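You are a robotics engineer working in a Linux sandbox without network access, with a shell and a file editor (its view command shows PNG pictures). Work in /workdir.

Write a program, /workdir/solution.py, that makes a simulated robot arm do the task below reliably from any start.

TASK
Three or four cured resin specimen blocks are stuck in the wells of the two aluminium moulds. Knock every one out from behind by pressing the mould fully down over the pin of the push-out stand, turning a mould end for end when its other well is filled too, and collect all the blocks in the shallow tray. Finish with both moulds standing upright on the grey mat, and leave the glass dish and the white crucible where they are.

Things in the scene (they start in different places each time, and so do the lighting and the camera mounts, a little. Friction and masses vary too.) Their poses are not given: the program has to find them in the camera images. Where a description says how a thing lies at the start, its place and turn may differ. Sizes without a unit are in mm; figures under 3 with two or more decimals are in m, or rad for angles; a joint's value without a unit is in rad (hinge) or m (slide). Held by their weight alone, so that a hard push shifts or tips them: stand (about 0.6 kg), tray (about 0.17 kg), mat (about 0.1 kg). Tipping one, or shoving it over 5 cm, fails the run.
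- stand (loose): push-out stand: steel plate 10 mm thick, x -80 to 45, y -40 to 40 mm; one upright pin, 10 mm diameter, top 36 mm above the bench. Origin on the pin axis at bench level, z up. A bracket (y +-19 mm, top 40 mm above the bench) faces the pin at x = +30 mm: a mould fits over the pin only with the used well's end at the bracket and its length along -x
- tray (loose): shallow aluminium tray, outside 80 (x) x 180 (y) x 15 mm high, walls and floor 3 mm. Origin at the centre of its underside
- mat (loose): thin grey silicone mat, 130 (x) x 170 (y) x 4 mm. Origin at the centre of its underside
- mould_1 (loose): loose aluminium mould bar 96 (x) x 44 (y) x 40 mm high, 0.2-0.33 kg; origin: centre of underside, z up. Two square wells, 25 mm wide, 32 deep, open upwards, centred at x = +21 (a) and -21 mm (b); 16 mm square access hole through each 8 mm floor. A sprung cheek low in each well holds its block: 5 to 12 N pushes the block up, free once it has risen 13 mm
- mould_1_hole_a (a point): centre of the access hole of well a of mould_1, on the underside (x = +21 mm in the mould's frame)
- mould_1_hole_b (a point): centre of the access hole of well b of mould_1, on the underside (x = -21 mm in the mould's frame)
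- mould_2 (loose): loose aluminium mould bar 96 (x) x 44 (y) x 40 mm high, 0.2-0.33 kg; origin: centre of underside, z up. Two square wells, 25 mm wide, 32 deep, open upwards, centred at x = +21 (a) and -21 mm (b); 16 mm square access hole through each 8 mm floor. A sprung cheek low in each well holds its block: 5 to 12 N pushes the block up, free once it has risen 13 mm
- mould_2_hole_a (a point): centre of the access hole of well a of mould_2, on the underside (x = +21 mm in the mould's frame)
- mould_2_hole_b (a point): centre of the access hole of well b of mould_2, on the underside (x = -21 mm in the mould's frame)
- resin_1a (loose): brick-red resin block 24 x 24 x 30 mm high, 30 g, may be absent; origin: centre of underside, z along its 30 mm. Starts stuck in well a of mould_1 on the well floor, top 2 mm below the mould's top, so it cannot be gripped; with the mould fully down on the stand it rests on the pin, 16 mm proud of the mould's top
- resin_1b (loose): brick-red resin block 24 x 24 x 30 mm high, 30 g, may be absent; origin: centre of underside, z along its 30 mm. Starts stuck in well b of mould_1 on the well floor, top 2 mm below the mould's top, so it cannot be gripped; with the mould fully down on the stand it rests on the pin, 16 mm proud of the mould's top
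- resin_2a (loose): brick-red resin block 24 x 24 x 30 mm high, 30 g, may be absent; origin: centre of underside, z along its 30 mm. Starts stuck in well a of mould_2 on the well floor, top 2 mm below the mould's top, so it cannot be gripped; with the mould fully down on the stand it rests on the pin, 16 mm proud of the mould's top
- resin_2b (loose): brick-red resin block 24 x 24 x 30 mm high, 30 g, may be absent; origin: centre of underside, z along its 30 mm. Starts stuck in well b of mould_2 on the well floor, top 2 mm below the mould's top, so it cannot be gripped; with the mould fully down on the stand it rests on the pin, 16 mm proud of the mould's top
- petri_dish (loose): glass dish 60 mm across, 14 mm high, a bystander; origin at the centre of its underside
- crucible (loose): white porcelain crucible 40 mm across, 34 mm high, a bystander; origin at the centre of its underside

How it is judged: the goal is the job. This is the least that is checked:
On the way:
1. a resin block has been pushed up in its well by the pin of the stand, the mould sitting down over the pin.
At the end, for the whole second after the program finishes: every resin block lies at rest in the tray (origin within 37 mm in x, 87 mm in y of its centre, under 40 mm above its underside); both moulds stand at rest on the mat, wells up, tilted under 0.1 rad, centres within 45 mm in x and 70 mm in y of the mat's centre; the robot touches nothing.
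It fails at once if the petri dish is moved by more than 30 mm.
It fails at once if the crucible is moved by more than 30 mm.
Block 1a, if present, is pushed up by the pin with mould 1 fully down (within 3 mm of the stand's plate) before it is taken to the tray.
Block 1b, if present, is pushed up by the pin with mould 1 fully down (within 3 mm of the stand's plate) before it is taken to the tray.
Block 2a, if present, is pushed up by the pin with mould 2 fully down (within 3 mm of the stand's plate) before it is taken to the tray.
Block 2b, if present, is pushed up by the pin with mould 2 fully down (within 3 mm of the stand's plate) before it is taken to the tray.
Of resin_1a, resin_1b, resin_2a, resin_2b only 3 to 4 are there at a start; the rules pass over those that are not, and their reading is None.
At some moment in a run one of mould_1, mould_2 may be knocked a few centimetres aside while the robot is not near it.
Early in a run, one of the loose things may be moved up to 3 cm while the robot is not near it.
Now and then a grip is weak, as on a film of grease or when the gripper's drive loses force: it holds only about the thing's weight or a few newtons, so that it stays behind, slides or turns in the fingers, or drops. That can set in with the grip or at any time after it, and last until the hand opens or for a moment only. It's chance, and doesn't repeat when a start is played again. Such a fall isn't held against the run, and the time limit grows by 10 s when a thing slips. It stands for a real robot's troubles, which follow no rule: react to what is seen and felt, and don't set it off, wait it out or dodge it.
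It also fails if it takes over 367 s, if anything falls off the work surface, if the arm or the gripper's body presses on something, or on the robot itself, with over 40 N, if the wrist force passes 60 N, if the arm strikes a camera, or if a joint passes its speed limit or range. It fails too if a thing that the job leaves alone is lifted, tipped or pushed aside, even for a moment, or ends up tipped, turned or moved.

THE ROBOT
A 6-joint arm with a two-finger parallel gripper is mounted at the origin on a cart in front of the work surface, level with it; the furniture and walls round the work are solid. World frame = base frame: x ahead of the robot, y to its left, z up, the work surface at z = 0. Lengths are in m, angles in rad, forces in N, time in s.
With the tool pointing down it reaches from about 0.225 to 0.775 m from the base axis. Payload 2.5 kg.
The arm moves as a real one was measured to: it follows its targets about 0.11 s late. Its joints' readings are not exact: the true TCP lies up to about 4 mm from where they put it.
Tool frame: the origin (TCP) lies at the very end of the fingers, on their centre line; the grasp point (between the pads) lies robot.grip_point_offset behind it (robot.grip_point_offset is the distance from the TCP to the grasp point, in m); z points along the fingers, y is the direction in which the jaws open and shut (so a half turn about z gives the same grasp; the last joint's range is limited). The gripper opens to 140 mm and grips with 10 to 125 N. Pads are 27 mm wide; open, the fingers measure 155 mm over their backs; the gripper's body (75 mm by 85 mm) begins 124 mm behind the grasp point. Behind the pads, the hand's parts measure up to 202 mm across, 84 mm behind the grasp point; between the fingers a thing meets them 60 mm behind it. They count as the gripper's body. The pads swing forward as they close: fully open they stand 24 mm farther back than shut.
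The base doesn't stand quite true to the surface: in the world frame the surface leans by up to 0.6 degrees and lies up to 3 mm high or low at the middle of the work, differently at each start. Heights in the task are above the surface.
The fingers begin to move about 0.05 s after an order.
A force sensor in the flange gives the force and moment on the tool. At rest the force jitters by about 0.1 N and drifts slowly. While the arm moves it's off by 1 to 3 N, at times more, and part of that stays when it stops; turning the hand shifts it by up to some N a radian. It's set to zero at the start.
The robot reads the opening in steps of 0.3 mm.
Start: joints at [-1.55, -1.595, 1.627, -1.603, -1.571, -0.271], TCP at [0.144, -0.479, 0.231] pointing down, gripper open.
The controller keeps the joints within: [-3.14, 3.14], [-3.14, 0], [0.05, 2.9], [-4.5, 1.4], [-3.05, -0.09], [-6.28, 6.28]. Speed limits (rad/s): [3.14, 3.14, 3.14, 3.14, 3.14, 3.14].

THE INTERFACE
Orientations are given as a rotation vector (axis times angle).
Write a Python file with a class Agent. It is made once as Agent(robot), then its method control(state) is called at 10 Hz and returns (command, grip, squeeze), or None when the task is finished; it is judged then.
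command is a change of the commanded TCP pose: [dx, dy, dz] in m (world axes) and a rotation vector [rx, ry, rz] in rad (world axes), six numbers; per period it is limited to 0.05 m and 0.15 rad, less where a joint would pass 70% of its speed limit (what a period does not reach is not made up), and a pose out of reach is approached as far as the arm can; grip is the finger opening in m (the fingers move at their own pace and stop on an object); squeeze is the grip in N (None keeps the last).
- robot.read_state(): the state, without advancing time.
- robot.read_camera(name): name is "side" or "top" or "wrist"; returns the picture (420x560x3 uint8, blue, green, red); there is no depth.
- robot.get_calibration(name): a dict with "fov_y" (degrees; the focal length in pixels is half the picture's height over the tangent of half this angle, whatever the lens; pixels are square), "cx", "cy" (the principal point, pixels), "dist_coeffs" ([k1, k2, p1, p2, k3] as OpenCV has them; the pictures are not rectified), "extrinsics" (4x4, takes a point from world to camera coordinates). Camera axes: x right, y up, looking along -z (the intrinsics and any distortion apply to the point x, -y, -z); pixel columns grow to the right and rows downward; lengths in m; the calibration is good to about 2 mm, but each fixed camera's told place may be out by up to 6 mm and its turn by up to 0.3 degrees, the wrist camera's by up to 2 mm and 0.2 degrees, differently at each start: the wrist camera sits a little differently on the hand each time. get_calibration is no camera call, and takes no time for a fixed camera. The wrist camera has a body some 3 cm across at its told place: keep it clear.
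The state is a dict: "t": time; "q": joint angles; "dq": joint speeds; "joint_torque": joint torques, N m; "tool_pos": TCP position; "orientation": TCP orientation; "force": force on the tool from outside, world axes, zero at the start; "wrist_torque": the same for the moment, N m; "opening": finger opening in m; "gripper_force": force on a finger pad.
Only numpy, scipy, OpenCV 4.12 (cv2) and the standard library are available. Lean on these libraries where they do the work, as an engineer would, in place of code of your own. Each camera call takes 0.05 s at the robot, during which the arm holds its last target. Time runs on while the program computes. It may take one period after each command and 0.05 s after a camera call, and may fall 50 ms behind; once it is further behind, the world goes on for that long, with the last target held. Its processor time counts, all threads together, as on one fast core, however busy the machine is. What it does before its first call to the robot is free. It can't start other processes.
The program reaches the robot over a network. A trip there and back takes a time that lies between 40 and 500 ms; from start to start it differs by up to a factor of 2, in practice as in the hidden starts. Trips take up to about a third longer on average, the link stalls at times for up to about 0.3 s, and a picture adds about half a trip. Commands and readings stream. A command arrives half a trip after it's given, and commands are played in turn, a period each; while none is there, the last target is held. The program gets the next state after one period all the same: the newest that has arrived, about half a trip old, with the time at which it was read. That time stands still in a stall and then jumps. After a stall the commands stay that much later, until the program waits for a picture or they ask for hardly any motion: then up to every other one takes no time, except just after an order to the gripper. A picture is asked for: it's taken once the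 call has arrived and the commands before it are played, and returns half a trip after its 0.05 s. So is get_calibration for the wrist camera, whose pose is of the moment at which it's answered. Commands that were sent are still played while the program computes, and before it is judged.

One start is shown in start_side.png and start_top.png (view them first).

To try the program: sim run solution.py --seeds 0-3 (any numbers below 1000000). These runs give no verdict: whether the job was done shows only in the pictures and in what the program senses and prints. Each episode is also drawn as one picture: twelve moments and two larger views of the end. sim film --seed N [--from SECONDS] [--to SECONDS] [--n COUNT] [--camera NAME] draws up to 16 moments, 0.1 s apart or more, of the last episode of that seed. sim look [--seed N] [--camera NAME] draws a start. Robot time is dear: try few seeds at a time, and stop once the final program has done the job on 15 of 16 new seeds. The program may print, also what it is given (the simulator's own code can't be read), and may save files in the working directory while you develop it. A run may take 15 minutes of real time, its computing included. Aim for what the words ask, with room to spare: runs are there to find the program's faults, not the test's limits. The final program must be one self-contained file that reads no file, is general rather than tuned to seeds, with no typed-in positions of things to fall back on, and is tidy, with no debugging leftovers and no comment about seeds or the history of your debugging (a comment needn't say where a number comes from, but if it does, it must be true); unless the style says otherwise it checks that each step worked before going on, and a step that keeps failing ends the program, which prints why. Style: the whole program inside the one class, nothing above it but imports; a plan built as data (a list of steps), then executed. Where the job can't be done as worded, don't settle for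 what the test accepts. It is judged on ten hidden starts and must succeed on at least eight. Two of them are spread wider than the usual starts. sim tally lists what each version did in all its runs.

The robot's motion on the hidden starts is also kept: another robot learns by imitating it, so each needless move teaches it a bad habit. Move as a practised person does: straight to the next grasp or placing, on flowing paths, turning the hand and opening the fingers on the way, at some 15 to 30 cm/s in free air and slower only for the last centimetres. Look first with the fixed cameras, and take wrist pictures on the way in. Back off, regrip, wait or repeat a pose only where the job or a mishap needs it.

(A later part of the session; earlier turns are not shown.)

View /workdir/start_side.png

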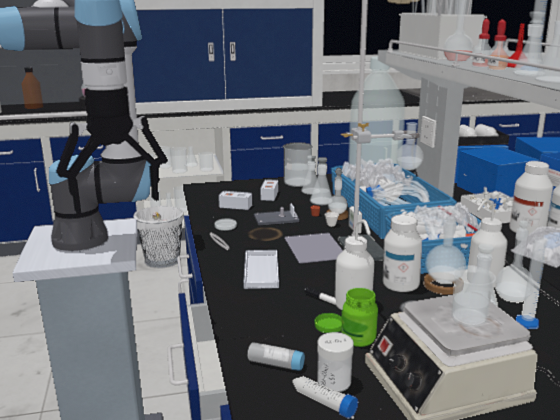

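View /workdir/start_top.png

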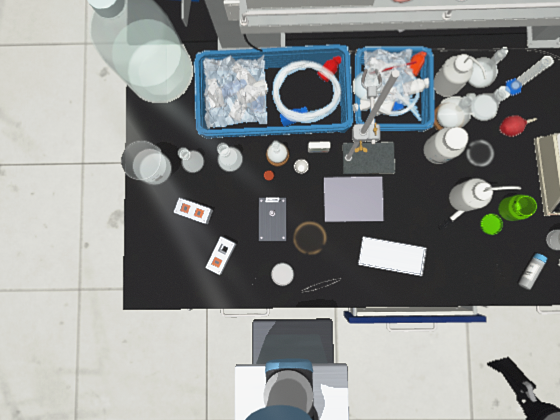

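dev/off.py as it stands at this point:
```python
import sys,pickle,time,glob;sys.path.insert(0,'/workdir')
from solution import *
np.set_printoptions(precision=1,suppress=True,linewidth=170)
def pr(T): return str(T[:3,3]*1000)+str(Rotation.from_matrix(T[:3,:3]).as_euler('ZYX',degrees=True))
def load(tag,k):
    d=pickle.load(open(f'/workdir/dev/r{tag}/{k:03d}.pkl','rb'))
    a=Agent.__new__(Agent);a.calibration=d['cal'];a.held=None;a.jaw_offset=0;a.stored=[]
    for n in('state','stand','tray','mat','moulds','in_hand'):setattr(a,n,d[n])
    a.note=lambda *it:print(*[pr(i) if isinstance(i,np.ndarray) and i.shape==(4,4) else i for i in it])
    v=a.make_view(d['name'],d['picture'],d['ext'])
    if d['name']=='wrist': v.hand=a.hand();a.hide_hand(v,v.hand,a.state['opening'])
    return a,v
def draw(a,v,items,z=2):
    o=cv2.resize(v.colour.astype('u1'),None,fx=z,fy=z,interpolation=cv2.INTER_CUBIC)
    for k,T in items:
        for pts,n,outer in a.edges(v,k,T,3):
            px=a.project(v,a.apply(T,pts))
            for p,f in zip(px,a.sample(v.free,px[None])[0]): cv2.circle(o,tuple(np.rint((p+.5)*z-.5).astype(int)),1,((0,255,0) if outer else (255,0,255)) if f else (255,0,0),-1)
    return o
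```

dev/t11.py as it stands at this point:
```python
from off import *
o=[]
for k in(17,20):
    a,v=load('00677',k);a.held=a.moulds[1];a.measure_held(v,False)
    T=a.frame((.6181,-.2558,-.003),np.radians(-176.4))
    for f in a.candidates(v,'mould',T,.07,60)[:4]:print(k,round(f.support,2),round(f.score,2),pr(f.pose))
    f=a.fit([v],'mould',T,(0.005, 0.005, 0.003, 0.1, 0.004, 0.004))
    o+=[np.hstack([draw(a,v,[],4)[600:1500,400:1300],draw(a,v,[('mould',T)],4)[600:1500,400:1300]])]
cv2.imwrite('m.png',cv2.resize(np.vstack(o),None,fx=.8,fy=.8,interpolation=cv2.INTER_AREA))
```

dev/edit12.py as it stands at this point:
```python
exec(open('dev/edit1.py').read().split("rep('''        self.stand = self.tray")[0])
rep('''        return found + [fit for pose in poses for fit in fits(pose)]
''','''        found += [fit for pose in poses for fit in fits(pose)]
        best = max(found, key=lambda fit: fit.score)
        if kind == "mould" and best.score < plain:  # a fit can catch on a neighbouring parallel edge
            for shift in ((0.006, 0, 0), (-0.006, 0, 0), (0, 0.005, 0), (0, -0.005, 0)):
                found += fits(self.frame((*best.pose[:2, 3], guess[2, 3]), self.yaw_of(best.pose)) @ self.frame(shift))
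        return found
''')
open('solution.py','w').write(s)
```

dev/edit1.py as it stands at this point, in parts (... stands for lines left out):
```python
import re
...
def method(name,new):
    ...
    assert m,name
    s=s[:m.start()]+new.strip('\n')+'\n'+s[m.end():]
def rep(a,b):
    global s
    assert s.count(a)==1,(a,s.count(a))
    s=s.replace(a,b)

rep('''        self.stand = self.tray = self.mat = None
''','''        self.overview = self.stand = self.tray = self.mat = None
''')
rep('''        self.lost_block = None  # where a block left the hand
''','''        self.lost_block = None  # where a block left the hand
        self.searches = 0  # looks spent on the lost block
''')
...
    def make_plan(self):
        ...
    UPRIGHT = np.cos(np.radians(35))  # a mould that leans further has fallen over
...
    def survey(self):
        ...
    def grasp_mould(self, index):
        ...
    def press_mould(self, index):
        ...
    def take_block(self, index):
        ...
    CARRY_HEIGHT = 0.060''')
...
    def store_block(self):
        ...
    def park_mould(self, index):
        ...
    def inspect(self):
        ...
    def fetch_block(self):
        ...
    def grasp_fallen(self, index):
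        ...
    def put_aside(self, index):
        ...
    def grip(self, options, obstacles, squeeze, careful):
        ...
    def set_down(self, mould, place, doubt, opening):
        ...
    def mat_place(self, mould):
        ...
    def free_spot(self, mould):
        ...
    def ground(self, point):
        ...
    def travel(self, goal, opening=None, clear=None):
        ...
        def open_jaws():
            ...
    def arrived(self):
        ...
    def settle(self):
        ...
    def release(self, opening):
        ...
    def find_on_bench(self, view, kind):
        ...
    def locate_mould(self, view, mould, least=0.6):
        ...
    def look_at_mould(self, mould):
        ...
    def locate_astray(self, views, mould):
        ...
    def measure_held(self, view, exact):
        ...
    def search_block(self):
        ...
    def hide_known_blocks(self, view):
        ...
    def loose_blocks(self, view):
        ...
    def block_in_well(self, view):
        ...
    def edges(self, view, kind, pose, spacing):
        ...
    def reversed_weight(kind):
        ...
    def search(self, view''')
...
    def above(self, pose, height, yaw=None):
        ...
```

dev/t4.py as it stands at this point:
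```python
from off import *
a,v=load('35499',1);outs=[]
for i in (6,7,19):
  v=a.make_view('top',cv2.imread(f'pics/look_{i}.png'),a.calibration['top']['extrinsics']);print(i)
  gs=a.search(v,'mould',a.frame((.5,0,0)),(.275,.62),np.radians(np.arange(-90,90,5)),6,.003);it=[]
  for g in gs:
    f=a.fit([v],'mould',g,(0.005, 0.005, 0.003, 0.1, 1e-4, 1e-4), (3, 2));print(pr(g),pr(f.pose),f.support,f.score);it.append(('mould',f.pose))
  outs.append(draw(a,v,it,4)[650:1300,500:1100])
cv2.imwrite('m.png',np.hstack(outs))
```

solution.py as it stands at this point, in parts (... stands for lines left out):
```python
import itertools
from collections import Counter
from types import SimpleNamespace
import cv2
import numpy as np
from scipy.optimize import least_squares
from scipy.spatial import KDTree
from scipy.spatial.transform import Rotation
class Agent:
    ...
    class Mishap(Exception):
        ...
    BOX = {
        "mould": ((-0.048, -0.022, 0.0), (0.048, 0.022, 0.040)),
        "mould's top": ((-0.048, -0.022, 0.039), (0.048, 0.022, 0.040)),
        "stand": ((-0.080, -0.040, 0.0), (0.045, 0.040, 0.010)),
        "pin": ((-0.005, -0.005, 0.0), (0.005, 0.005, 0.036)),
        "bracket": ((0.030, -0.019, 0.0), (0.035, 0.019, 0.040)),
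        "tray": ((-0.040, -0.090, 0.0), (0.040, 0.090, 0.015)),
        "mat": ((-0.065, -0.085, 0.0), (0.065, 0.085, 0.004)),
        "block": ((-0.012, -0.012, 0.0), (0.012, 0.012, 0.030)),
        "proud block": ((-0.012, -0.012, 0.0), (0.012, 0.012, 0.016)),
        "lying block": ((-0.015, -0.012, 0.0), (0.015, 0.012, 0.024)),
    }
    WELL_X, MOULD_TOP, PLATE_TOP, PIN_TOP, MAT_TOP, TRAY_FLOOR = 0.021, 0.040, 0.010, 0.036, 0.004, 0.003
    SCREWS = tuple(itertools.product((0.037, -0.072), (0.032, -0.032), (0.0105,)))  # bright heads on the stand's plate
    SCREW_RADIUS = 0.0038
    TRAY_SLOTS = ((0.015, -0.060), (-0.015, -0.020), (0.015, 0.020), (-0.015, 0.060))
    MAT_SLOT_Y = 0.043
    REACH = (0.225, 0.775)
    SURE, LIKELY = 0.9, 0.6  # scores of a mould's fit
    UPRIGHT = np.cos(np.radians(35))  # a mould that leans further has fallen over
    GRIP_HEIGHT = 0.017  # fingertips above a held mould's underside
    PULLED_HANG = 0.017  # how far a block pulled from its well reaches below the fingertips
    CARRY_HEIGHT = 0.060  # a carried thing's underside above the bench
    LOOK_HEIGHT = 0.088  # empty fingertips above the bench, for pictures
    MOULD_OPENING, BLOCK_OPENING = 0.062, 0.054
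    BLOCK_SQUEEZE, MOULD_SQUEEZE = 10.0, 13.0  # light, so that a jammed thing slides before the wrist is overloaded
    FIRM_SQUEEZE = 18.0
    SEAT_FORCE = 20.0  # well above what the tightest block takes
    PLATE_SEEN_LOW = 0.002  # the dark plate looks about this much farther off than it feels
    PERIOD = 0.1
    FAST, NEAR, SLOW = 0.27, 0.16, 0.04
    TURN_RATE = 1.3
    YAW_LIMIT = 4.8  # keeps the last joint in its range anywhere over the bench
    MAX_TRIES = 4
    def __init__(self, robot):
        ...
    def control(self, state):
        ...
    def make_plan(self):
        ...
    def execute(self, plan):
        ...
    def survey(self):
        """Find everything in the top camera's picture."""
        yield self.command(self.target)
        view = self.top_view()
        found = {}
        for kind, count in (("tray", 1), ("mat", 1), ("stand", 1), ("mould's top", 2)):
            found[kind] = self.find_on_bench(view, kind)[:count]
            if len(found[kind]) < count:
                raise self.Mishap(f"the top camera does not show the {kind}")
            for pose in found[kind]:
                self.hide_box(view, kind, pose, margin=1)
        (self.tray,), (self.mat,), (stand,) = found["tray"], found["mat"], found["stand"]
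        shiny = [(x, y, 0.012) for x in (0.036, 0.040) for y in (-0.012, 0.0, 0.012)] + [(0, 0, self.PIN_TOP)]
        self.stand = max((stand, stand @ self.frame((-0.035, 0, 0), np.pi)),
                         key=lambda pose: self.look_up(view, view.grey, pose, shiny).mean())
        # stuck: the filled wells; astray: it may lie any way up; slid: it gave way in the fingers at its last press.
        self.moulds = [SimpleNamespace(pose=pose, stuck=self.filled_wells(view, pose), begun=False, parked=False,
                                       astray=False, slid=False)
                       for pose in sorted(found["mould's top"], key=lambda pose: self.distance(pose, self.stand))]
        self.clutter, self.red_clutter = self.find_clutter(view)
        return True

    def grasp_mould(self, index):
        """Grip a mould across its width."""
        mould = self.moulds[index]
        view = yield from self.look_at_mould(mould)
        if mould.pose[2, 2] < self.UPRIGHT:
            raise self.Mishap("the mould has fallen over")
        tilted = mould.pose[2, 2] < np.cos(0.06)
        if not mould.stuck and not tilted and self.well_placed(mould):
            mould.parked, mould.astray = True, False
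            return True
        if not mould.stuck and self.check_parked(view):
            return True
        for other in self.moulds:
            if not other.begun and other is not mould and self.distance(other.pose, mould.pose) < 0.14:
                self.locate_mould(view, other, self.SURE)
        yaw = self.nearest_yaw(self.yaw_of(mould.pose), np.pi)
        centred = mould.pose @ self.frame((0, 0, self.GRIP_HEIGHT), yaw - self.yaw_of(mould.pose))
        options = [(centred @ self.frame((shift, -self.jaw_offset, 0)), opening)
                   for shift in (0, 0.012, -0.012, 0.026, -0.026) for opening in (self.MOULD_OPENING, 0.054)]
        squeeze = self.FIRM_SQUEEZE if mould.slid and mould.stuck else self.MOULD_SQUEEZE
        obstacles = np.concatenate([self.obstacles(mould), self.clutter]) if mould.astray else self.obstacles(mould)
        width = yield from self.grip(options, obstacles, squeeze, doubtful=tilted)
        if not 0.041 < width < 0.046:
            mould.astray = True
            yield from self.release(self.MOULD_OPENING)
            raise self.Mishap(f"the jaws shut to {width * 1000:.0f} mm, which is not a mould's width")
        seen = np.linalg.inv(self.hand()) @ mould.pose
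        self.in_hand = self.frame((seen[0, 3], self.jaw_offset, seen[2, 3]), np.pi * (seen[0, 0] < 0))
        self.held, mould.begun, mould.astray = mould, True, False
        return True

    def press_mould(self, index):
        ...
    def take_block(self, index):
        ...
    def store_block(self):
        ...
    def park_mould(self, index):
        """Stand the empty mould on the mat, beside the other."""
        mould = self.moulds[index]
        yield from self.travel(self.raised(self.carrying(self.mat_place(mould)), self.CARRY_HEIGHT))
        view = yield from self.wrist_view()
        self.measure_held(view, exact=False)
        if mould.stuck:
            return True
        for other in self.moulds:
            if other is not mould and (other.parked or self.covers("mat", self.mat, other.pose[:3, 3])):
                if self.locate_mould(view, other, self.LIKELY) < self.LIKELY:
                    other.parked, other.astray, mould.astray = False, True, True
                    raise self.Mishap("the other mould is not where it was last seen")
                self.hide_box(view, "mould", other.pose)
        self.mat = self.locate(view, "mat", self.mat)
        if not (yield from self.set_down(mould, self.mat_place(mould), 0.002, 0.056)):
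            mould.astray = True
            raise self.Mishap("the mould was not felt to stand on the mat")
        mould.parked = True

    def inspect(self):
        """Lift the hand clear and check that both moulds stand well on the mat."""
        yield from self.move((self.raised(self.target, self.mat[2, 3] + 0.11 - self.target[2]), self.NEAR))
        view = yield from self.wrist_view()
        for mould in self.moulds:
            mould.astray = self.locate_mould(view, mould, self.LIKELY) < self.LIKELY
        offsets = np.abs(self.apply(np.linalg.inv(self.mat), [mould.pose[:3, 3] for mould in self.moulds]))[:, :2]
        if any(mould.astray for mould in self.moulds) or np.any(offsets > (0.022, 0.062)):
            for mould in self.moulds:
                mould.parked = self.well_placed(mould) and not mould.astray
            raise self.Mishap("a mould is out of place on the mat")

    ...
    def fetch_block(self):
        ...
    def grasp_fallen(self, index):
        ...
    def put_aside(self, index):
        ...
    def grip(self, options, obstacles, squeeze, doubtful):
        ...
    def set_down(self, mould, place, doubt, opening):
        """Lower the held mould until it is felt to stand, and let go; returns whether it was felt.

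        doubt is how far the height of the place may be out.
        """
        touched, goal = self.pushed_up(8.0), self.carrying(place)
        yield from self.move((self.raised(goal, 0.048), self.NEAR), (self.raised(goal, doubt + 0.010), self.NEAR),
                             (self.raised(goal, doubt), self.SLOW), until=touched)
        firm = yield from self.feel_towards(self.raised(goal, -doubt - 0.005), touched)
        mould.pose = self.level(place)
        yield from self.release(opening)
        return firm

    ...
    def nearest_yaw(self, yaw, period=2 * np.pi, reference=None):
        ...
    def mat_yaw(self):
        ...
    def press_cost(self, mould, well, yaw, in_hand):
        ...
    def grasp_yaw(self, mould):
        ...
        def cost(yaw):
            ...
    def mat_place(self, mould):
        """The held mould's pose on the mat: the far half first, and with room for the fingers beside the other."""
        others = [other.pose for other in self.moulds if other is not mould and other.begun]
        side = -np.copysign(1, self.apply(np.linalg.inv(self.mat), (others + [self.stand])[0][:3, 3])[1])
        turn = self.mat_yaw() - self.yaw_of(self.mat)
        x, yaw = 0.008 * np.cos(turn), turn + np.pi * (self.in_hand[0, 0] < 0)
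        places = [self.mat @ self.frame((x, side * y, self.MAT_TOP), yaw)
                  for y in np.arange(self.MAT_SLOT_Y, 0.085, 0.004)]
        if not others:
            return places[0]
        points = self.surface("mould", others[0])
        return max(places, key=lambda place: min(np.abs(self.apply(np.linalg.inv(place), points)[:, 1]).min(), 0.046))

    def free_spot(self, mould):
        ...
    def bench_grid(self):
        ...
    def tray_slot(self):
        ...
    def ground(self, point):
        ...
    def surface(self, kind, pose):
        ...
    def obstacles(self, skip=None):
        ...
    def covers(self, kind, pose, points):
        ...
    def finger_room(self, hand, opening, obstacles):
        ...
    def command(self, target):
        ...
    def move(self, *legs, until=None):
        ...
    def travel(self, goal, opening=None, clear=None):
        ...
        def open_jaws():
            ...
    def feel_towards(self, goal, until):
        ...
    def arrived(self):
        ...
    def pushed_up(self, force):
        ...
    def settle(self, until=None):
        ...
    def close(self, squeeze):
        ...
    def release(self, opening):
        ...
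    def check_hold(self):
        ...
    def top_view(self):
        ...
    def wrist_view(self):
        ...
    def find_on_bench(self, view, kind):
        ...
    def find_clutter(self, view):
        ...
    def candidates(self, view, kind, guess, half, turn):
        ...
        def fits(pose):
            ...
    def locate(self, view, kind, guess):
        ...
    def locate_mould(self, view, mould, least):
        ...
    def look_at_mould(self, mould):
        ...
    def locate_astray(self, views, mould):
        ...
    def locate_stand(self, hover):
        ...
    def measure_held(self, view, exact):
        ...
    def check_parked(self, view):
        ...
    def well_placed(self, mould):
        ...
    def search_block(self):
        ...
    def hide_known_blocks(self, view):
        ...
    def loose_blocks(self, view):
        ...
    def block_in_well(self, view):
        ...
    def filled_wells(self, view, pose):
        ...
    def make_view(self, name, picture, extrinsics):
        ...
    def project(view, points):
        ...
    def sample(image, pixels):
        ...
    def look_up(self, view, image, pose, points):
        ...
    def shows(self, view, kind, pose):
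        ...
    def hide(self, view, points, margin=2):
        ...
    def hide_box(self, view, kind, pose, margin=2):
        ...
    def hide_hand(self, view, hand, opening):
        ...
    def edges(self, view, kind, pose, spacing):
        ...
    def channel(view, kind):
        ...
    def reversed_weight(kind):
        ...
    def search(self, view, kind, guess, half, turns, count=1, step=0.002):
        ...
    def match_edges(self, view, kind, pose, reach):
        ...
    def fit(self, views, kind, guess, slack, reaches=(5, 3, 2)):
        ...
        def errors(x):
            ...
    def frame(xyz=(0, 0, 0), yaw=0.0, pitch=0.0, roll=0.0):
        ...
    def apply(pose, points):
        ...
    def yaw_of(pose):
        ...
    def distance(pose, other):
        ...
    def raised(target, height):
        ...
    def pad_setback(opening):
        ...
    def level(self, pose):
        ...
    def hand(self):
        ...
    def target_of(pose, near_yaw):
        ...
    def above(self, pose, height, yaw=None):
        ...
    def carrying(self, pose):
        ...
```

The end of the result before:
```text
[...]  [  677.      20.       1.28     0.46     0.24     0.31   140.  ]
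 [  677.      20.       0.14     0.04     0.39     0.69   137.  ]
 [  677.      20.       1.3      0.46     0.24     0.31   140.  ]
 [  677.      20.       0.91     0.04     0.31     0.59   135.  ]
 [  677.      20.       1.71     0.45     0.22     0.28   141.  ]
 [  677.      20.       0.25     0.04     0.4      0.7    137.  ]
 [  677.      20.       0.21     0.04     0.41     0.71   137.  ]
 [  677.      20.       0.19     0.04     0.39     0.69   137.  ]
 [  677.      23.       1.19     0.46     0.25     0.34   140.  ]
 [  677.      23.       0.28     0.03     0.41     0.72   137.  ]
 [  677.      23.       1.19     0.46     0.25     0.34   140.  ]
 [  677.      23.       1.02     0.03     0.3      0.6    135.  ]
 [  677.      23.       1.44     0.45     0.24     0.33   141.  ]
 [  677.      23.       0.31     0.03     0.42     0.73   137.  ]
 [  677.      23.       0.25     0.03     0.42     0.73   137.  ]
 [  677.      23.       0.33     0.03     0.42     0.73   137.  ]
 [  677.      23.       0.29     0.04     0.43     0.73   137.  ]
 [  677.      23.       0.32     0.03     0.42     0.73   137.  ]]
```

```bash
cd /workdir && cat > dev/edit14.py <<'EOF'
exec(open('dev/edit1.py').read().split("rep('''        self.stand = self.tray")[0])
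rep('''        for other in self.moulds:
            if other is not mould and (other.parked or self.covers("mat", self.mat, other.pose[:3, 3])):
                if self.locate_mould(view, other, self.LIKELY) < self.LIKELY:
                    other.parked, other.astray, mould.astray = False, True, True
                    raise self.Mishap("the other mould is not where it was last seen")
                self.hide_box(view, "mould", other.pose)
        self.mat = self.locate(view, "mat", self.mat)
        if not (yield from self.set_down(mould, self.mat_place(mould), 0.002, 0.056)):
''','''        other, doubtful = self.moulds[1 - index], False
        if other.parked or self.covers("mat", self.mat, other.pose[:3, 3]):
            doubtful = self.locate_mould(view, other, self.LIKELY) < self.LIKELY
            self.hide_box(view, "mould", other.pose)
        self.mat = self.locate(view, "mat", self.mat)
        place = self.mat_place(mould)
        if doubtful:  # the other mould may be hidden underneath: feel the way down past the height of its top
            goal = self.carrying(place)
            yield from self.move((self.raised(goal, 0.047), self.NEAR))
            yield from self.settle()
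            if (yield from self.feel_towards(self.raised(goal, 0.018), self.pushed_up(8.0))):
                other.parked, other.astray, mould.astray = False, True, True
                raise self.Mishap("the other mould is in the way")
        if not (yield from self.set_down(mould, place, 0.002, 0.056)):
''')
rep('''        yield from self.move((self.raised(goal, 0.048), self.NEAR), (self.raised(goal, doubt + 0.010), self.NEAR),
                             (self.raised(goal, doubt), self.SLOW), until=touched)
''','''        legs = [(self.raised(goal, height), speed)
                for height, speed in ((0.048, self.NEAR), (doubt + 0.010, self.NEAR), (doubt, self.SLOW))]
        yield from self.move(*(leg for leg in legs if leg[0][2] < self.target[2]), until=touched)
''')
rep('''        # stuck: the filled wells; astray: it may lie any way up; slid: it gave way in the fingers at its last press.
''','''        # stuck: the filled wells; astray: it may lie any way up; slid: it gave way in the fingers at its last press;
        # confirmed: it has been seen standing well on the mat since it was last gripped.
''')
rep('''astray=False, slid=False)''','''astray=False, slid=False, confirmed=False)''')
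rep('''            mould.parked, mould.astray = True, False
''','''            mould.parked, mould.confirmed, mould.astray = True, True, False
''')
rep('''        self.held, mould.begun, mould.astray = mould, True, False
''','''        self.held, mould.begun, mould.astray, mould.confirmed = mould, True, False, False
''')
rep('''            mould.astray = self.locate_mould(view, mould, self.LIKELY) < self.LIKELY
''','''            mould.astray = self.locate_mould(view, mould, self.LIKELY) < self.LIKELY and not mould.confirmed
''')
rep('''                mould.parked = self.well_placed(mould) and not mould.astray
''','''                mould.parked = mould.confirmed = self.well_placed(mould) and not mould.astray
''')
rep('''        obstacles = np.concatenate([self.obstacles(mould), self.clutter]) if mould.astray else self.obstacles(mould)
''','''        obstacles = self.obstacles(mould)
        if not self.covers("stand", self.stand, mould.pose[:3, 3]):  # the clutter's height is unknown: it may be tall
            obstacles = np.concatenate([obstacles, self.clutter + (0, 0, 0.07)])
''')
rep('''"""The held mould's pose on the mat: the far half first, and with room for the fingers beside the other."""''',
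'''"""The held mould's pose on the mat, with room for the fingers beside the other.

        The first goes on the half away from the stand, unless a knock could leave it too near the clutter to grip.
        """''')
rep('''        turn = self.mat_yaw() - self.yaw_of(self.mat)
''','''        along, across, _ = self.apply(np.linalg.inv(self.mat), self.clutter).T
        if not others and np.any((np.abs(along) < 0.09) & (0.10 < side * across) & (side * across < 0.185)):
            side = -side
        turn = self.mat_yaw() - self.yaw_of(self.mat)
''')
open('solution.py','w').write(s)
EOF
python3 dev/edit14.py; cat > dev/t14.py <<'EOF'
from off import *
for i in [*range(1,9),*range(11,43)]:
    a,v=load('35499',1);im=cv2.imread(f'pics/look_{i}.png');a.moulds=[]
    a.top_view=lambda:a.make_view('top',im,a.calibration['top']['extrinsics']);a.target=np.zeros(6);a.command=lambda t:0
    list(a.survey());a.in_hand=np.eye(4)
    rooms=[min(99,1e3*a.finger_room(m.pose@a.frame((0,0,.017)),.062,a.clutter+(0,0,.07))) for m in a.moulds]
    pl=a.mat_place(a.moulds[0]);rm=[1e3*a.finger_room(a.mat@a.frame((-.008,y,.021)),.062,a.clutter+(0,0,.07)) for y in(.043,-.043)]
    print(i,'mat y %.0f'%(a.mat[1,3]*1e3),'first at %.0f'%((pl[1,3]-a.mat[1,3])*1e3),'start rooms',np.array(rooms),'mat rooms',np.array(rm))
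EOF
python3 dev/t14.py; awk 'length>120{print FILENAME":"NR": "length}' solution.py
```

```text
1 mat y -251 first at 43 start rooms [24.9 18.6] mat rooms [60.8 60.8]
2 mat y -247 first at 43 start rooms [47.4 98.4] mat rooms [58. 58.]
3 mat y -312 first at 43 start rooms [71.6 57.7] mat rooms [106.6  35.1]
4 mat y -314 first at 44 start rooms [23.7 87.9] mat rooms [93.5 43.1]
5 mat y -215 first at -43 start rooms [32.8  1.4] mat rooms [82.6 84.2]
6 mat y -173 first at 43 start rooms [40.5 79.4] mat rooms [61.2 76.1]
7 mat y -233 first at -42 start rooms [-6.8 90.1] mat rooms [65.7 65.7]
8 mat y -216 first at -42 start rooms [14.5 22.1] mat rooms [59.9 59.9]
11 mat y -215 first at -43 start rooms [44.2 38.5] mat rooms [62. 78.]
12 mat y -149 first at -42 start rooms [52.2 57.7] mat rooms [80.9 82. ]
13 mat y -102 first at 43 start rooms [51.7 -5.8] mat rooms [12.4 69.5]
14 mat y -258 first at 43 start rooms [76.2 74.1] mat rooms [59. 59.]
15 mat y -209 first at -43 start rooms [ 3.9 15.1] mat rooms [69.1 69.1]
16 mat y -232 first at -42 start rooms [61.7 83. ] mat rooms [72.3 76.2]
17 mat y -233 first at -42 start rooms [72.7 41.5] mat rooms [55.2 57.2]
18 mat y -222 first at -43 start rooms [ 63.4 -13.1] mat rooms [ 57.9 103.6]
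19 mat y -284 first at 43 start rooms [19.9 23.1] mat rooms [88.5 71.6]
20 mat y -296 first at 43 start rooms [ 4.8 31.2] mat rooms [70.2 64.6]
21 mat y -259 first at 43 start rooms [45.4 42.7] mat rooms [59.4 59.4]
22 mat y -207 first at -43 start rooms [ 2.  36.5] mat rooms [ 86.5 105.8]
23 mat y -196 first at -42 start rooms [41.3 78.5] mat rooms [83.5 92.1]
24 mat y -203 first at -42 start rooms [23.1 64. ] mat rooms [67.8 74.1]
25 mat y -349 first at 44 start rooms [16.2 55. ] mat rooms [84.1  0.1]
26 mat y -160 first at -43 start rooms [73.2 75.8] mat rooms [84.6 84.6]
27 mat y -283 first at -42 start rooms [26.4 46.6] mat rooms [71.1 89.4]
28 mat y -174 first at -43 start rooms [68.6 38.6] mat rooms [107.2 107.2]
29 mat y -241 first at -42 start rooms [20.2  8.6] mat rooms [41.1 59.3]
30 mat y -149 first at 44 start rooms [37.  34.3] mat rooms [25.2 64.4]
31 mat y -267 first at 43 start rooms [ 9.5 61.7] mat rooms [58.2 66.4]
32 mat y -334 first at 43 start rooms [29.2 78. ] mat rooms [78.6 21. ]
33 mat y -332 first at 43 start rooms [26.4 45.3] mat rooms [84.5 23.5]
34 mat y -286 first at 43 start rooms [19.7 62.2] mat rooms [71.  52.4]
35 mat y -122 first at -43 start rooms [ 90.3 -13.3] mat rooms [112.7 112.7]
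36 mat y -271 first at -42 start rooms [44.5 14.9] mat rooms [81.3 81.3]
37 mat y -212 first at -43 start rooms [27.3 14.4] mat rooms [56.1 92.4]
38 mat y -273 first at 43 start rooms [53.9 79. ] mat rooms [112.4  74.2]
39 mat y -155 first at -43 start rooms [98.3 17. ] mat rooms [101.7 105.7]
40 mat y -276 first at -43 start rooms [48.6 56.8] mat rooms [89.6 78.7]
41 mat y -245 first at -42 start rooms [65.4 43.5] mat rooms [56.6 98.4]
42 mat y -294 first at 43 start rooms [51.2 58.5] mat rooms [65.1 65.1]
```

```bash
cd /workdir && cat > dev/edit15.py <<'EOF'
exec(open('dev/edit1.py').read().split("rep('''        self.stand = self.tray")[0])
rep('''        if not self.covers("stand", self.stand, mould.pose[:3, 3]):  # the clutter's height is unknown: it may be tall
            obstacles = np.concatenate([obstacles, self.clutter + (0, 0, 0.07)])
''','''        if not self.covers("stand", self.stand, mould.pose[:3, 3]):
            # The clutter may be tall. An empty mould can be held well off centre to allow for that.
            obstacles = np.concatenate([obstacles, self.clutter + (0, 0, 0 if mould.stuck else 0.07)])
''')
rep("np.abs(along) < 0.09","np.abs(along) < 0.05")
open('solution.py','w').write(s)
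EOF
python3 dev/edit15.py; sed -i 's/for m in a.moulds\]/for m in a.moulds]/; s/.062,a.clutter+(0,0,.07))) for m/.062,a.clutter)) for m/' dev/t14.py; python3 dev/t14.py | sort -k4 -n | cut -c1-70;  cat solution.py dev/wrap.py > dev/run.py; sim run dev/run.py --seeds 116,118 2>&1 | grep -v -E " (stand|tray|held) "
```

```text
25 mat y -349 first at 44 start rooms [37.2 74.5] mat rooms [84.1  0.1
32 mat y -334 first at 43 start rooms [49.7 91.8] mat rooms [78.6 21. 
33 mat y -332 first at 43 start rooms [34.9 54.9] mat rooms [84.5 23.5
4 mat y -314 first at 44 start rooms [33.2 98.9] mat rooms [93.5 43.1]
3 mat y -312 first at 43 start rooms [80.8 63.7] mat rooms [106.6  35.
20 mat y -296 first at 43 start rooms [24.  50.3] mat rooms [70.2 64.6
42 mat y -294 first at 43 start rooms [66.7 75.9] mat rooms [65.1 65.1
34 mat y -286 first at 43 start rooms [28.6 74.2] mat rooms [71.  52.4
19 mat y -284 first at 43 start rooms [33.9 29.7] mat rooms [88.5 71.6
27 mat y -283 first at -42 start rooms [38.1 57.6] mat rooms [71.1 89.
40 mat y -276 first at -43 start rooms [59.9 61.1] mat rooms [89.6 78.
38 mat y -273 first at 43 start rooms [74.9 98.5] mat rooms [112.4  74
36 mat y -271 first at -42 start rooms [51.9 35.9] mat rooms [81.3 81.
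31 mat y -267 first at 43 start rooms [20.5 72.3] mat rooms [58.2 66.4
21 mat y -259 first at -43 start rooms [45.4 54.9] mat rooms [59.4 59.
14 mat y -258 first at -43 start rooms [76.2 83.9] mat rooms [59. 59.]
1 mat y -251 first at -43 start rooms [37.8 34.9] mat rooms [60.8 60.8
2 mat y -247 first at -43 start rooms [57.9 99. ] mat rooms [58. 58.]
41 mat y -245 first at -42 start rooms [78.7 55.8] mat rooms [56.6 98.
29 mat y -241 first at -42 start rooms [24.9 23.3] mat rooms [41.1 59.
17 mat y -233 first at -42 start rooms [72.7 41.5] mat rooms [55.2 57.
7 mat y -233 first at -42 start rooms [11.3 99. ] mat rooms [65.7 65.7
16 mat y -232 first at -42 start rooms [76.8 89.8] mat rooms [72.3 76.
18 mat y -222 first at -43 start rooms [63.4 -8.7] mat rooms [ 57.9 10
8 mat y -216 first at -42 start rooms [20.3 28.8] mat rooms [59.9 59.9
11 mat y -215 first at -43 start rooms [61.3 59.5] mat rooms [62. 78.]
5 mat y -215 first at -43 start rooms [53.1 11.1] mat rooms [82.6 84.2
37 mat y -212 first at -43 start rooms [48.3 30.1] mat rooms [56.1 92.
15 mat y -209 first at -43 start rooms [19.6 20.9] mat rooms [69.1 69.
22 mat y -207 first at -43 start rooms [13.1 44.2] mat rooms [ 86.5 10
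24 mat y -203 first at -42 start rooms [37.2 70.8] mat rooms [67.8 74.
23 mat y -196 first at -42 start rooms [41.3 91.9] mat rooms [83.5 92.
28 mat y -174 first at -43 start rooms [75.4 47.4] mat rooms [107.2 10
6 mat y -173 first at -42 start rooms [59.3 91.7] mat rooms [61.2 76.1
26 mat y -160 first at -43 start rooms [77.5 85.7] mat rooms [84.6 84.
39 mat y -155 first at -43 start rooms [99.  35.4] mat rooms [101.7 10
12 mat y -149 first at -42 start rooms [71.5 77.1] mat rooms [80.9 82.
30 mat y -149 first at -42 start rooms [51.6 37.5] mat rooms [25.2 64.
35 mat y -122 first at -43 start rooms [92.2 -5.6] mat rooms [112.7 11
13 mat y -102 first at -42 start rooms [58.6 12.5] mat rooms [12.4 69.
seed 116: stopped at 81.77 s: the arm or the gripper's body pressed on something with over 40 N (gripper body on lab_stand_c2) (81.77 s, 3.02 s of it while the program computed)
  peaks (forces smoothed over 0.04 s; joint_speed as a share of its limit): {'wrist_N': 44.52, 'joint_speed': 0.55}
  printed:
    tag 46592
      0.2 #1 next ('grasp_mould', 0)
      5.8 #2 mould 0.957 1.35 0.000326 [612.4 254.7   0.5][-71.9   0.    0. ]
      7.4 #2 next ('press_mould', 0)
      12.4 #3 felt True from 30.3 goal 18.3 at 27
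    14.6 s, store_block: the block slipped out of the fingers
      14.6 #3 next ('fetch_block',)
      16.1 #4 mould 0.852 1.25 0.000577 [512.8 -53.5   9.5][12.8  0.   0. ]
      21.3 #5 next ('grasp_mould', 0)
      23.6 #6 mould 1 1.26 0.000378 [511.7 -53.8   8.3][12.4  0.1  0. ]
      24.9 #6 next ('press_mould', 0)
      30.6 #7 felt True from 25.2 goal 19.2 at 24.9
      35.5 #8 next ('grasp_mould', 0)
      37.7 #9 mould 0.942 1.43 0.00032 [511.  -55.6   9.3][-167.5    0.     0. ]
      39.1 #9 next ('park_mould', 0)
      41.4 #10 mat 1 1 0.000244 [ 610.9 -323.8   -3.2][-3.6  0.   0. ]
      43.0 #10 felt True from 20.5 goal 11.5 at 19.6
      47.1 #11 mould 1 1.43 0.000349 [469.  411.8   0.1][43.5 -0.   0. ]
      48.5 #11 next ('press_mould', 1)
      51.9 #12 mould 0.5 0.25 0.00237 [ 598.2 -315.7    2. ][176.  -0.   0.]
      54.2 #12 felt True from 26 goal 20 at 26.5
      58.8 #13 next ('grasp_mould', 1)
      62.4 #14 mould 0.842 1.29 0.000297 [508.7 -56.7   8.4][-167.5   -0.1    0. ]
      62.4 #14 mould 0.461 0.729 0.00139 [ 642.7 -333.8   -2. ][171.7   0.    0. ]
      64.2 #14 next ('park_mould', 1)
      66.8 #15 mould 0.429 0.513 0.00147 [ 640.4 -330.3    0.8][172.6   0.   -0. ]
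      66.8 #15 mat 1 1 0.000181 [ 610.8 -323.7   -2.9][-3.5  0.  -0. ]
      69.4 #15 felt True from 65.6 goal 36.6 at 58.3
    69.4 s, park_mould: the other mould is in the way
      69.4 #15 next ('put_aside', 1)
      76.1 #15 felt True from 28.1 goal -6.88 at 15.7
      77.3 #15 next ('grasp_mould', 0)
      80.3 #16 mould 0.944 0.467 0.000816 [ 650.9 -333.4    0.2][171.8  -0.    0. ]
seed 118: ran (89.71 s, 3.59 s of it while the program computed)
  peaks (forces smoothed over 0.04 s; joint_speed as a share of its limit): {'wrist_N': 28.86, 'joint_speed': 0.52}
  printed:
    tag 00677
      0.2 #1 next ('grasp_mould', 0)
      5.4 #2 mould 1 1.5 0.000275 [643.1 260.4  -3.2][-80.2   0.1  -0. ]
      6.6 #2 next ('press_mould', 0)
      11.2 #3 felt True from 27 goal 15 at 23.1
      16.5 #4 next ('grasp_mould', 0)
      19.2 #5 mould 0.971 1.39 0.000308 [506.7  48.9   6.6][-16.4  -0.    0. ]
      20.4 #5 next ('press_mould', 0)
      25.9 #6 felt True from 23 goal 17 at 23.2
      31.1 #7 next ('grasp_mould', 0)
      33.8 #8 mould 0.912 1.38 0.000407 [509.3  47.4   5.1][162.8   0.   -0. ]
      35.0 #8 next ('park_mould', 0)
      37.4 #9 mat 1 1 0.000174 [ 622.9 -211.8   -6. ][ 3.6 -0.  -0. ]
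      39.3 #9 felt True from 17.8 goal 8.76 at 14.1
      43.5 #10 mould 0.835 1.23 0.000379 [413.1 375.1  -2.7][29.9  0.  -0. ]
      45.1 #10 next ('press_mould', 1)
      50.0 #11 felt True from 24.9 goal 18.9 at 25.2
      54.9 #12 next ('grasp_mould', 1)
      57.4 #13 mould 0.971 1.4 0.000299 [507.   49.1   7.2][163.1   0.   -0. ]
      58.7 #13 next ('press_mould', 1)
      62.2 #14 mould 0.932 1.3 0.00158 [ 618.5 -257.3   -3.1][-176.4    0.     0. ]
      64.4 #14 felt True from 23.9 goal 17.9 at 23.8
      69.3 #15 next ('grasp_mould', 1)
      71.6 #16 mould 0.971 1.46 0.00033 [509.2  46.4   5.4][-17.2  -0.1  -0. ]
      71.6 #16 mould 0.868 1.36 0.00147 [ 619.3 -258.    -4.1][-176.3    0.     0. ]
      73.2 #16 next ('park_mould', 1)
      75.3 #17 mould 0.194 0.294 0.000414 [ 608.9 -257.1   -5.5][-176.4    0.    -0. ]
      75.3 #17 mat 1 1 0.000219 [ 622.9 -211.4   -7.1][3.6 0.  0. ]
      81.7 #17 felt False from 61.5 goal 32.5 at 32.7
      83.1 #17 felt True from 16.5 goal 7.54 at 15
      84.9 #18 mould 0.257 0.517 0.000564 [ 617.7 -255.7   -1.2][-176.6    0.     0. ]
      84.9 #18 mould 0.82 1.24 0.000362 [ 612.6 -169.4   -2.5][ 3.8 -0.   0. ]
    84.9 s, inspect: a mould is out of place on the mat
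      84.9 #18 next ('grasp_mould', 0)
      86.7 #19 mould 0.841 1.28 0.000347 [ 618.1 -255.9   -3. ][-176.3    0.    -0. ]
      86.7 #19 next ('inspect',)
      88.0 #20 mould 0.875 1.32 0.000329 [ 618.  -255.9   -2.6][-176.3    0.1   -0. ]
      88.0 #20 mould 0.484 0.788 0.000654 [ 612.8 -169.6   -1.1][ 4.7 -0.   0. ]
    Done: 4 blocks in the tray, both moulds on the mat.
seed 116 drawn, picture: /workdir/pics/film_43_116.png
seed 118 drawn, picture: /workdir/pics/film_43_118.png
2 run
```

```bash
cd /workdir && cat > dev/t11.py <<'EOF'
from off import *
o=[]
for k in(14,15,16):
    a,v=load('46592',k);print(pr(v.hand),pr(a.moulds[0].pose))
    if k==15:a.held=a.moulds[1];a.measure_held(v,False)
    m=a.moulds[0]
    fs=sorted(a.candidates(v,'mould',m.pose,.1,88),key=lambda f:-f.score)
    for f in fs[:4]:print(k,round(f.support,2),round(f.score,2),pr(f.pose))
    o+=[np.vstack([draw(a,v,[],2),draw(a,v,[('mould',fs[0].pose)],2)])]
cv2.imwrite('m.png',cv2.resize(np.hstack(o),None,fx=.6,fy=.6,interpolation=cv2.INTER_AREA))
cv2.imwrite('m2.png',np.hstack([draw(a,v,[],4)[600:1600,700:1500],draw(a,v,[('mould',fs[0].pose)],4)[600:1600,700:1500]]))
EOF
python3 dev/t11.py
```

View /workdir/m.png

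View /workdir/m2.png

```text
[512.2 -52.4  96.4][-167.4   -0.    -0. ] [ 605.6 -280.4    0.8][176.4   0.    0. ]
14 0.45 0.72 [ 641.8 -332.7   -0.8][171.6   0.    0. ]
14 0.45 0.72 [ 642.1 -333.1   -1.2][171.6   0.    0. ]
14 0.43 0.7 [ 641.7 -332.6   -0.6][171.6   0.    0. ]
14 0.48 0.66 [ 638.2 -329.8    2.6][171.7   0.    0. ]
[ 600.2 -365.1   77.6][176.4  -0.   -0. ] [ 605.6 -280.4    0.8][176.4   0.    0. ]
15 0.57 0.68 [ 586.3 -380.6    0.9][176.2  -0.    0. ]
15 0.56 0.66 [ 586.3 -380.6    1.1][176.2  -0.   -0. ]
15 0.89 0.44 [ 590.3 -380.9    0.7][176.3   0.    0. ]
15 0.24 0.35 [ 586.8 -372.7    0.8][176.1  -0.    0. ]
[ 605.7 -279.3  113.8][176.4  -0.   -0. ] [ 605.6 -280.4    0.8][176.4   0.    0. ]
16 0.94 0.47 [ 650.9 -333.4    0.2][171.8  -0.    0. ]
16 0.94 0.47 [ 650.9 -333.4    0.4][171.8  -0.    0. ]
16 0.94 0.46 [ 650.4 -333.3    0.6][171.7  -0.    0. ]
16 0.81 0.4 [ 681.7 -337.9    0.8][171.7   0.   -0. ]
```

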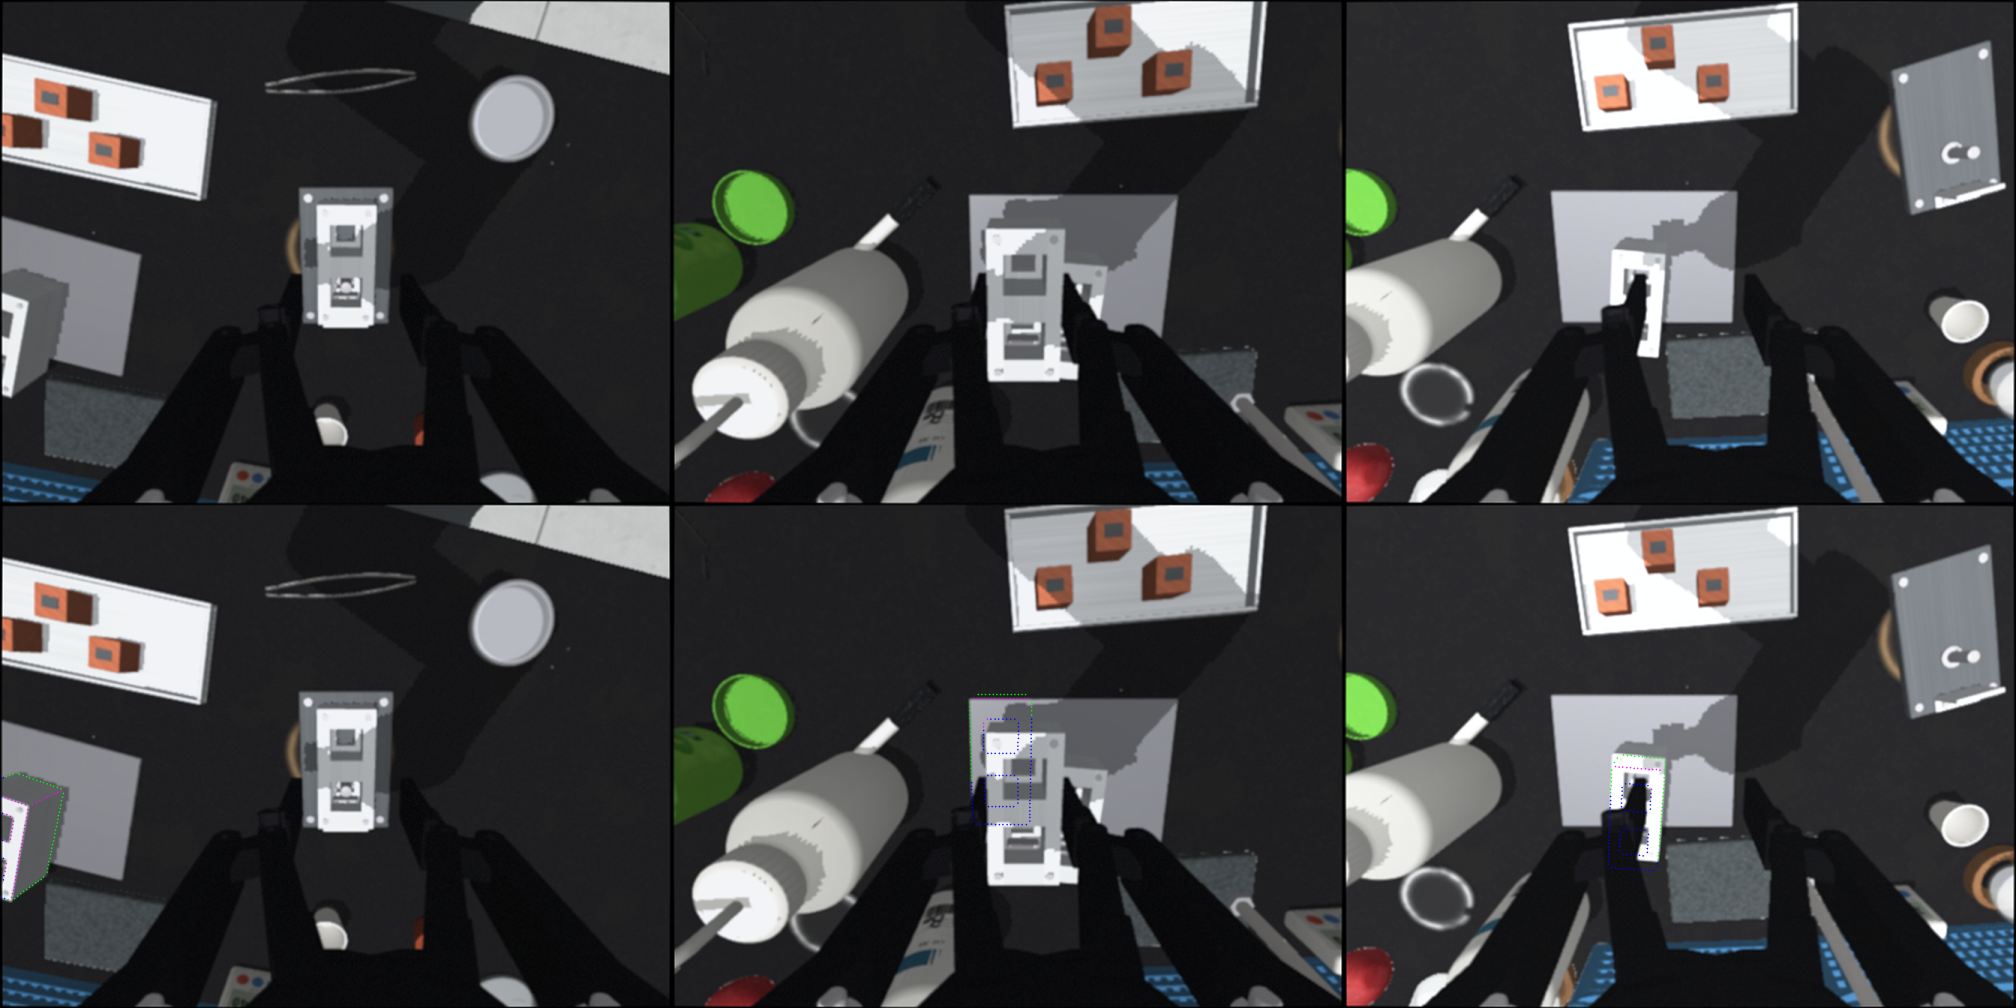

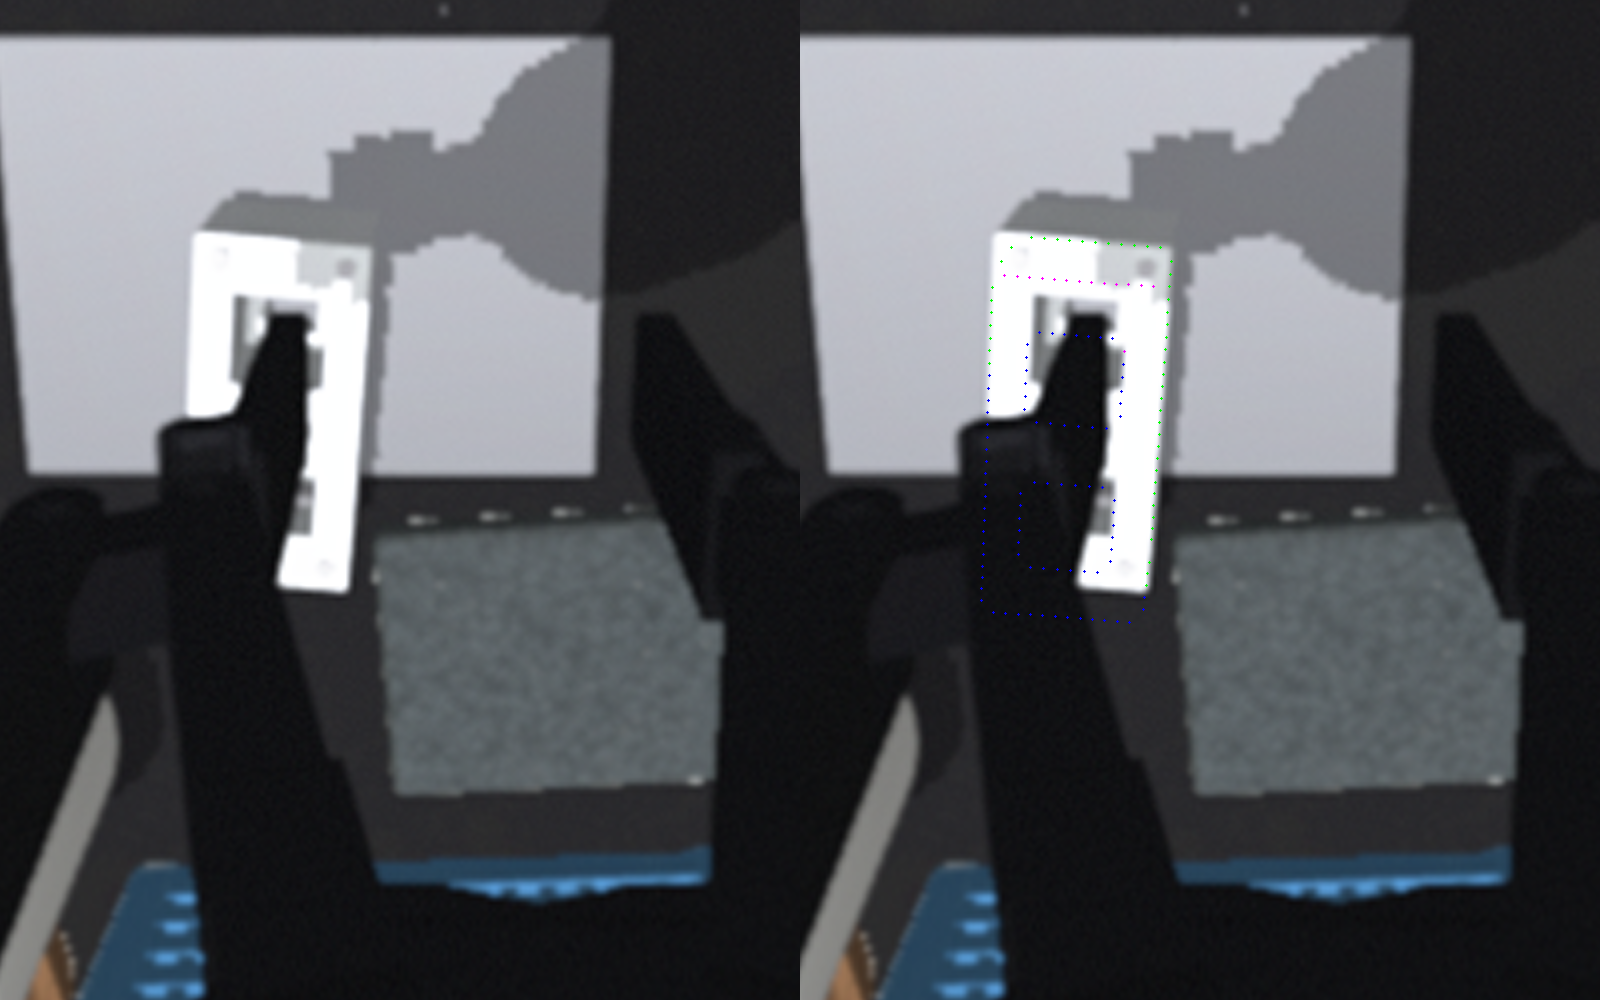

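```bash
cd /workdir && sim film --seed 116 --from 56.5 --to 56.5 --n 1 --camera top; python3 -c "
import cv2,glob,os
f=max(glob.glob('pics/part_*'),key=os.path.getmtime);print(f,cv2.imread(f).shape)"; sim film --help | head -30
```

```text
picture: /workdir/pics/part_5_116.png
pics/part_5_116.png (450, 1200, 3)
usage: sim film [-h] [--seed SEED] [--from START] [--to STOP] [--n N]
                [--camera CAMERA]

options:
  -h, --help       show this help message and exit
  --seed SEED
  --from START
  --to STOP
  --n N
  --camera CAMERA
```

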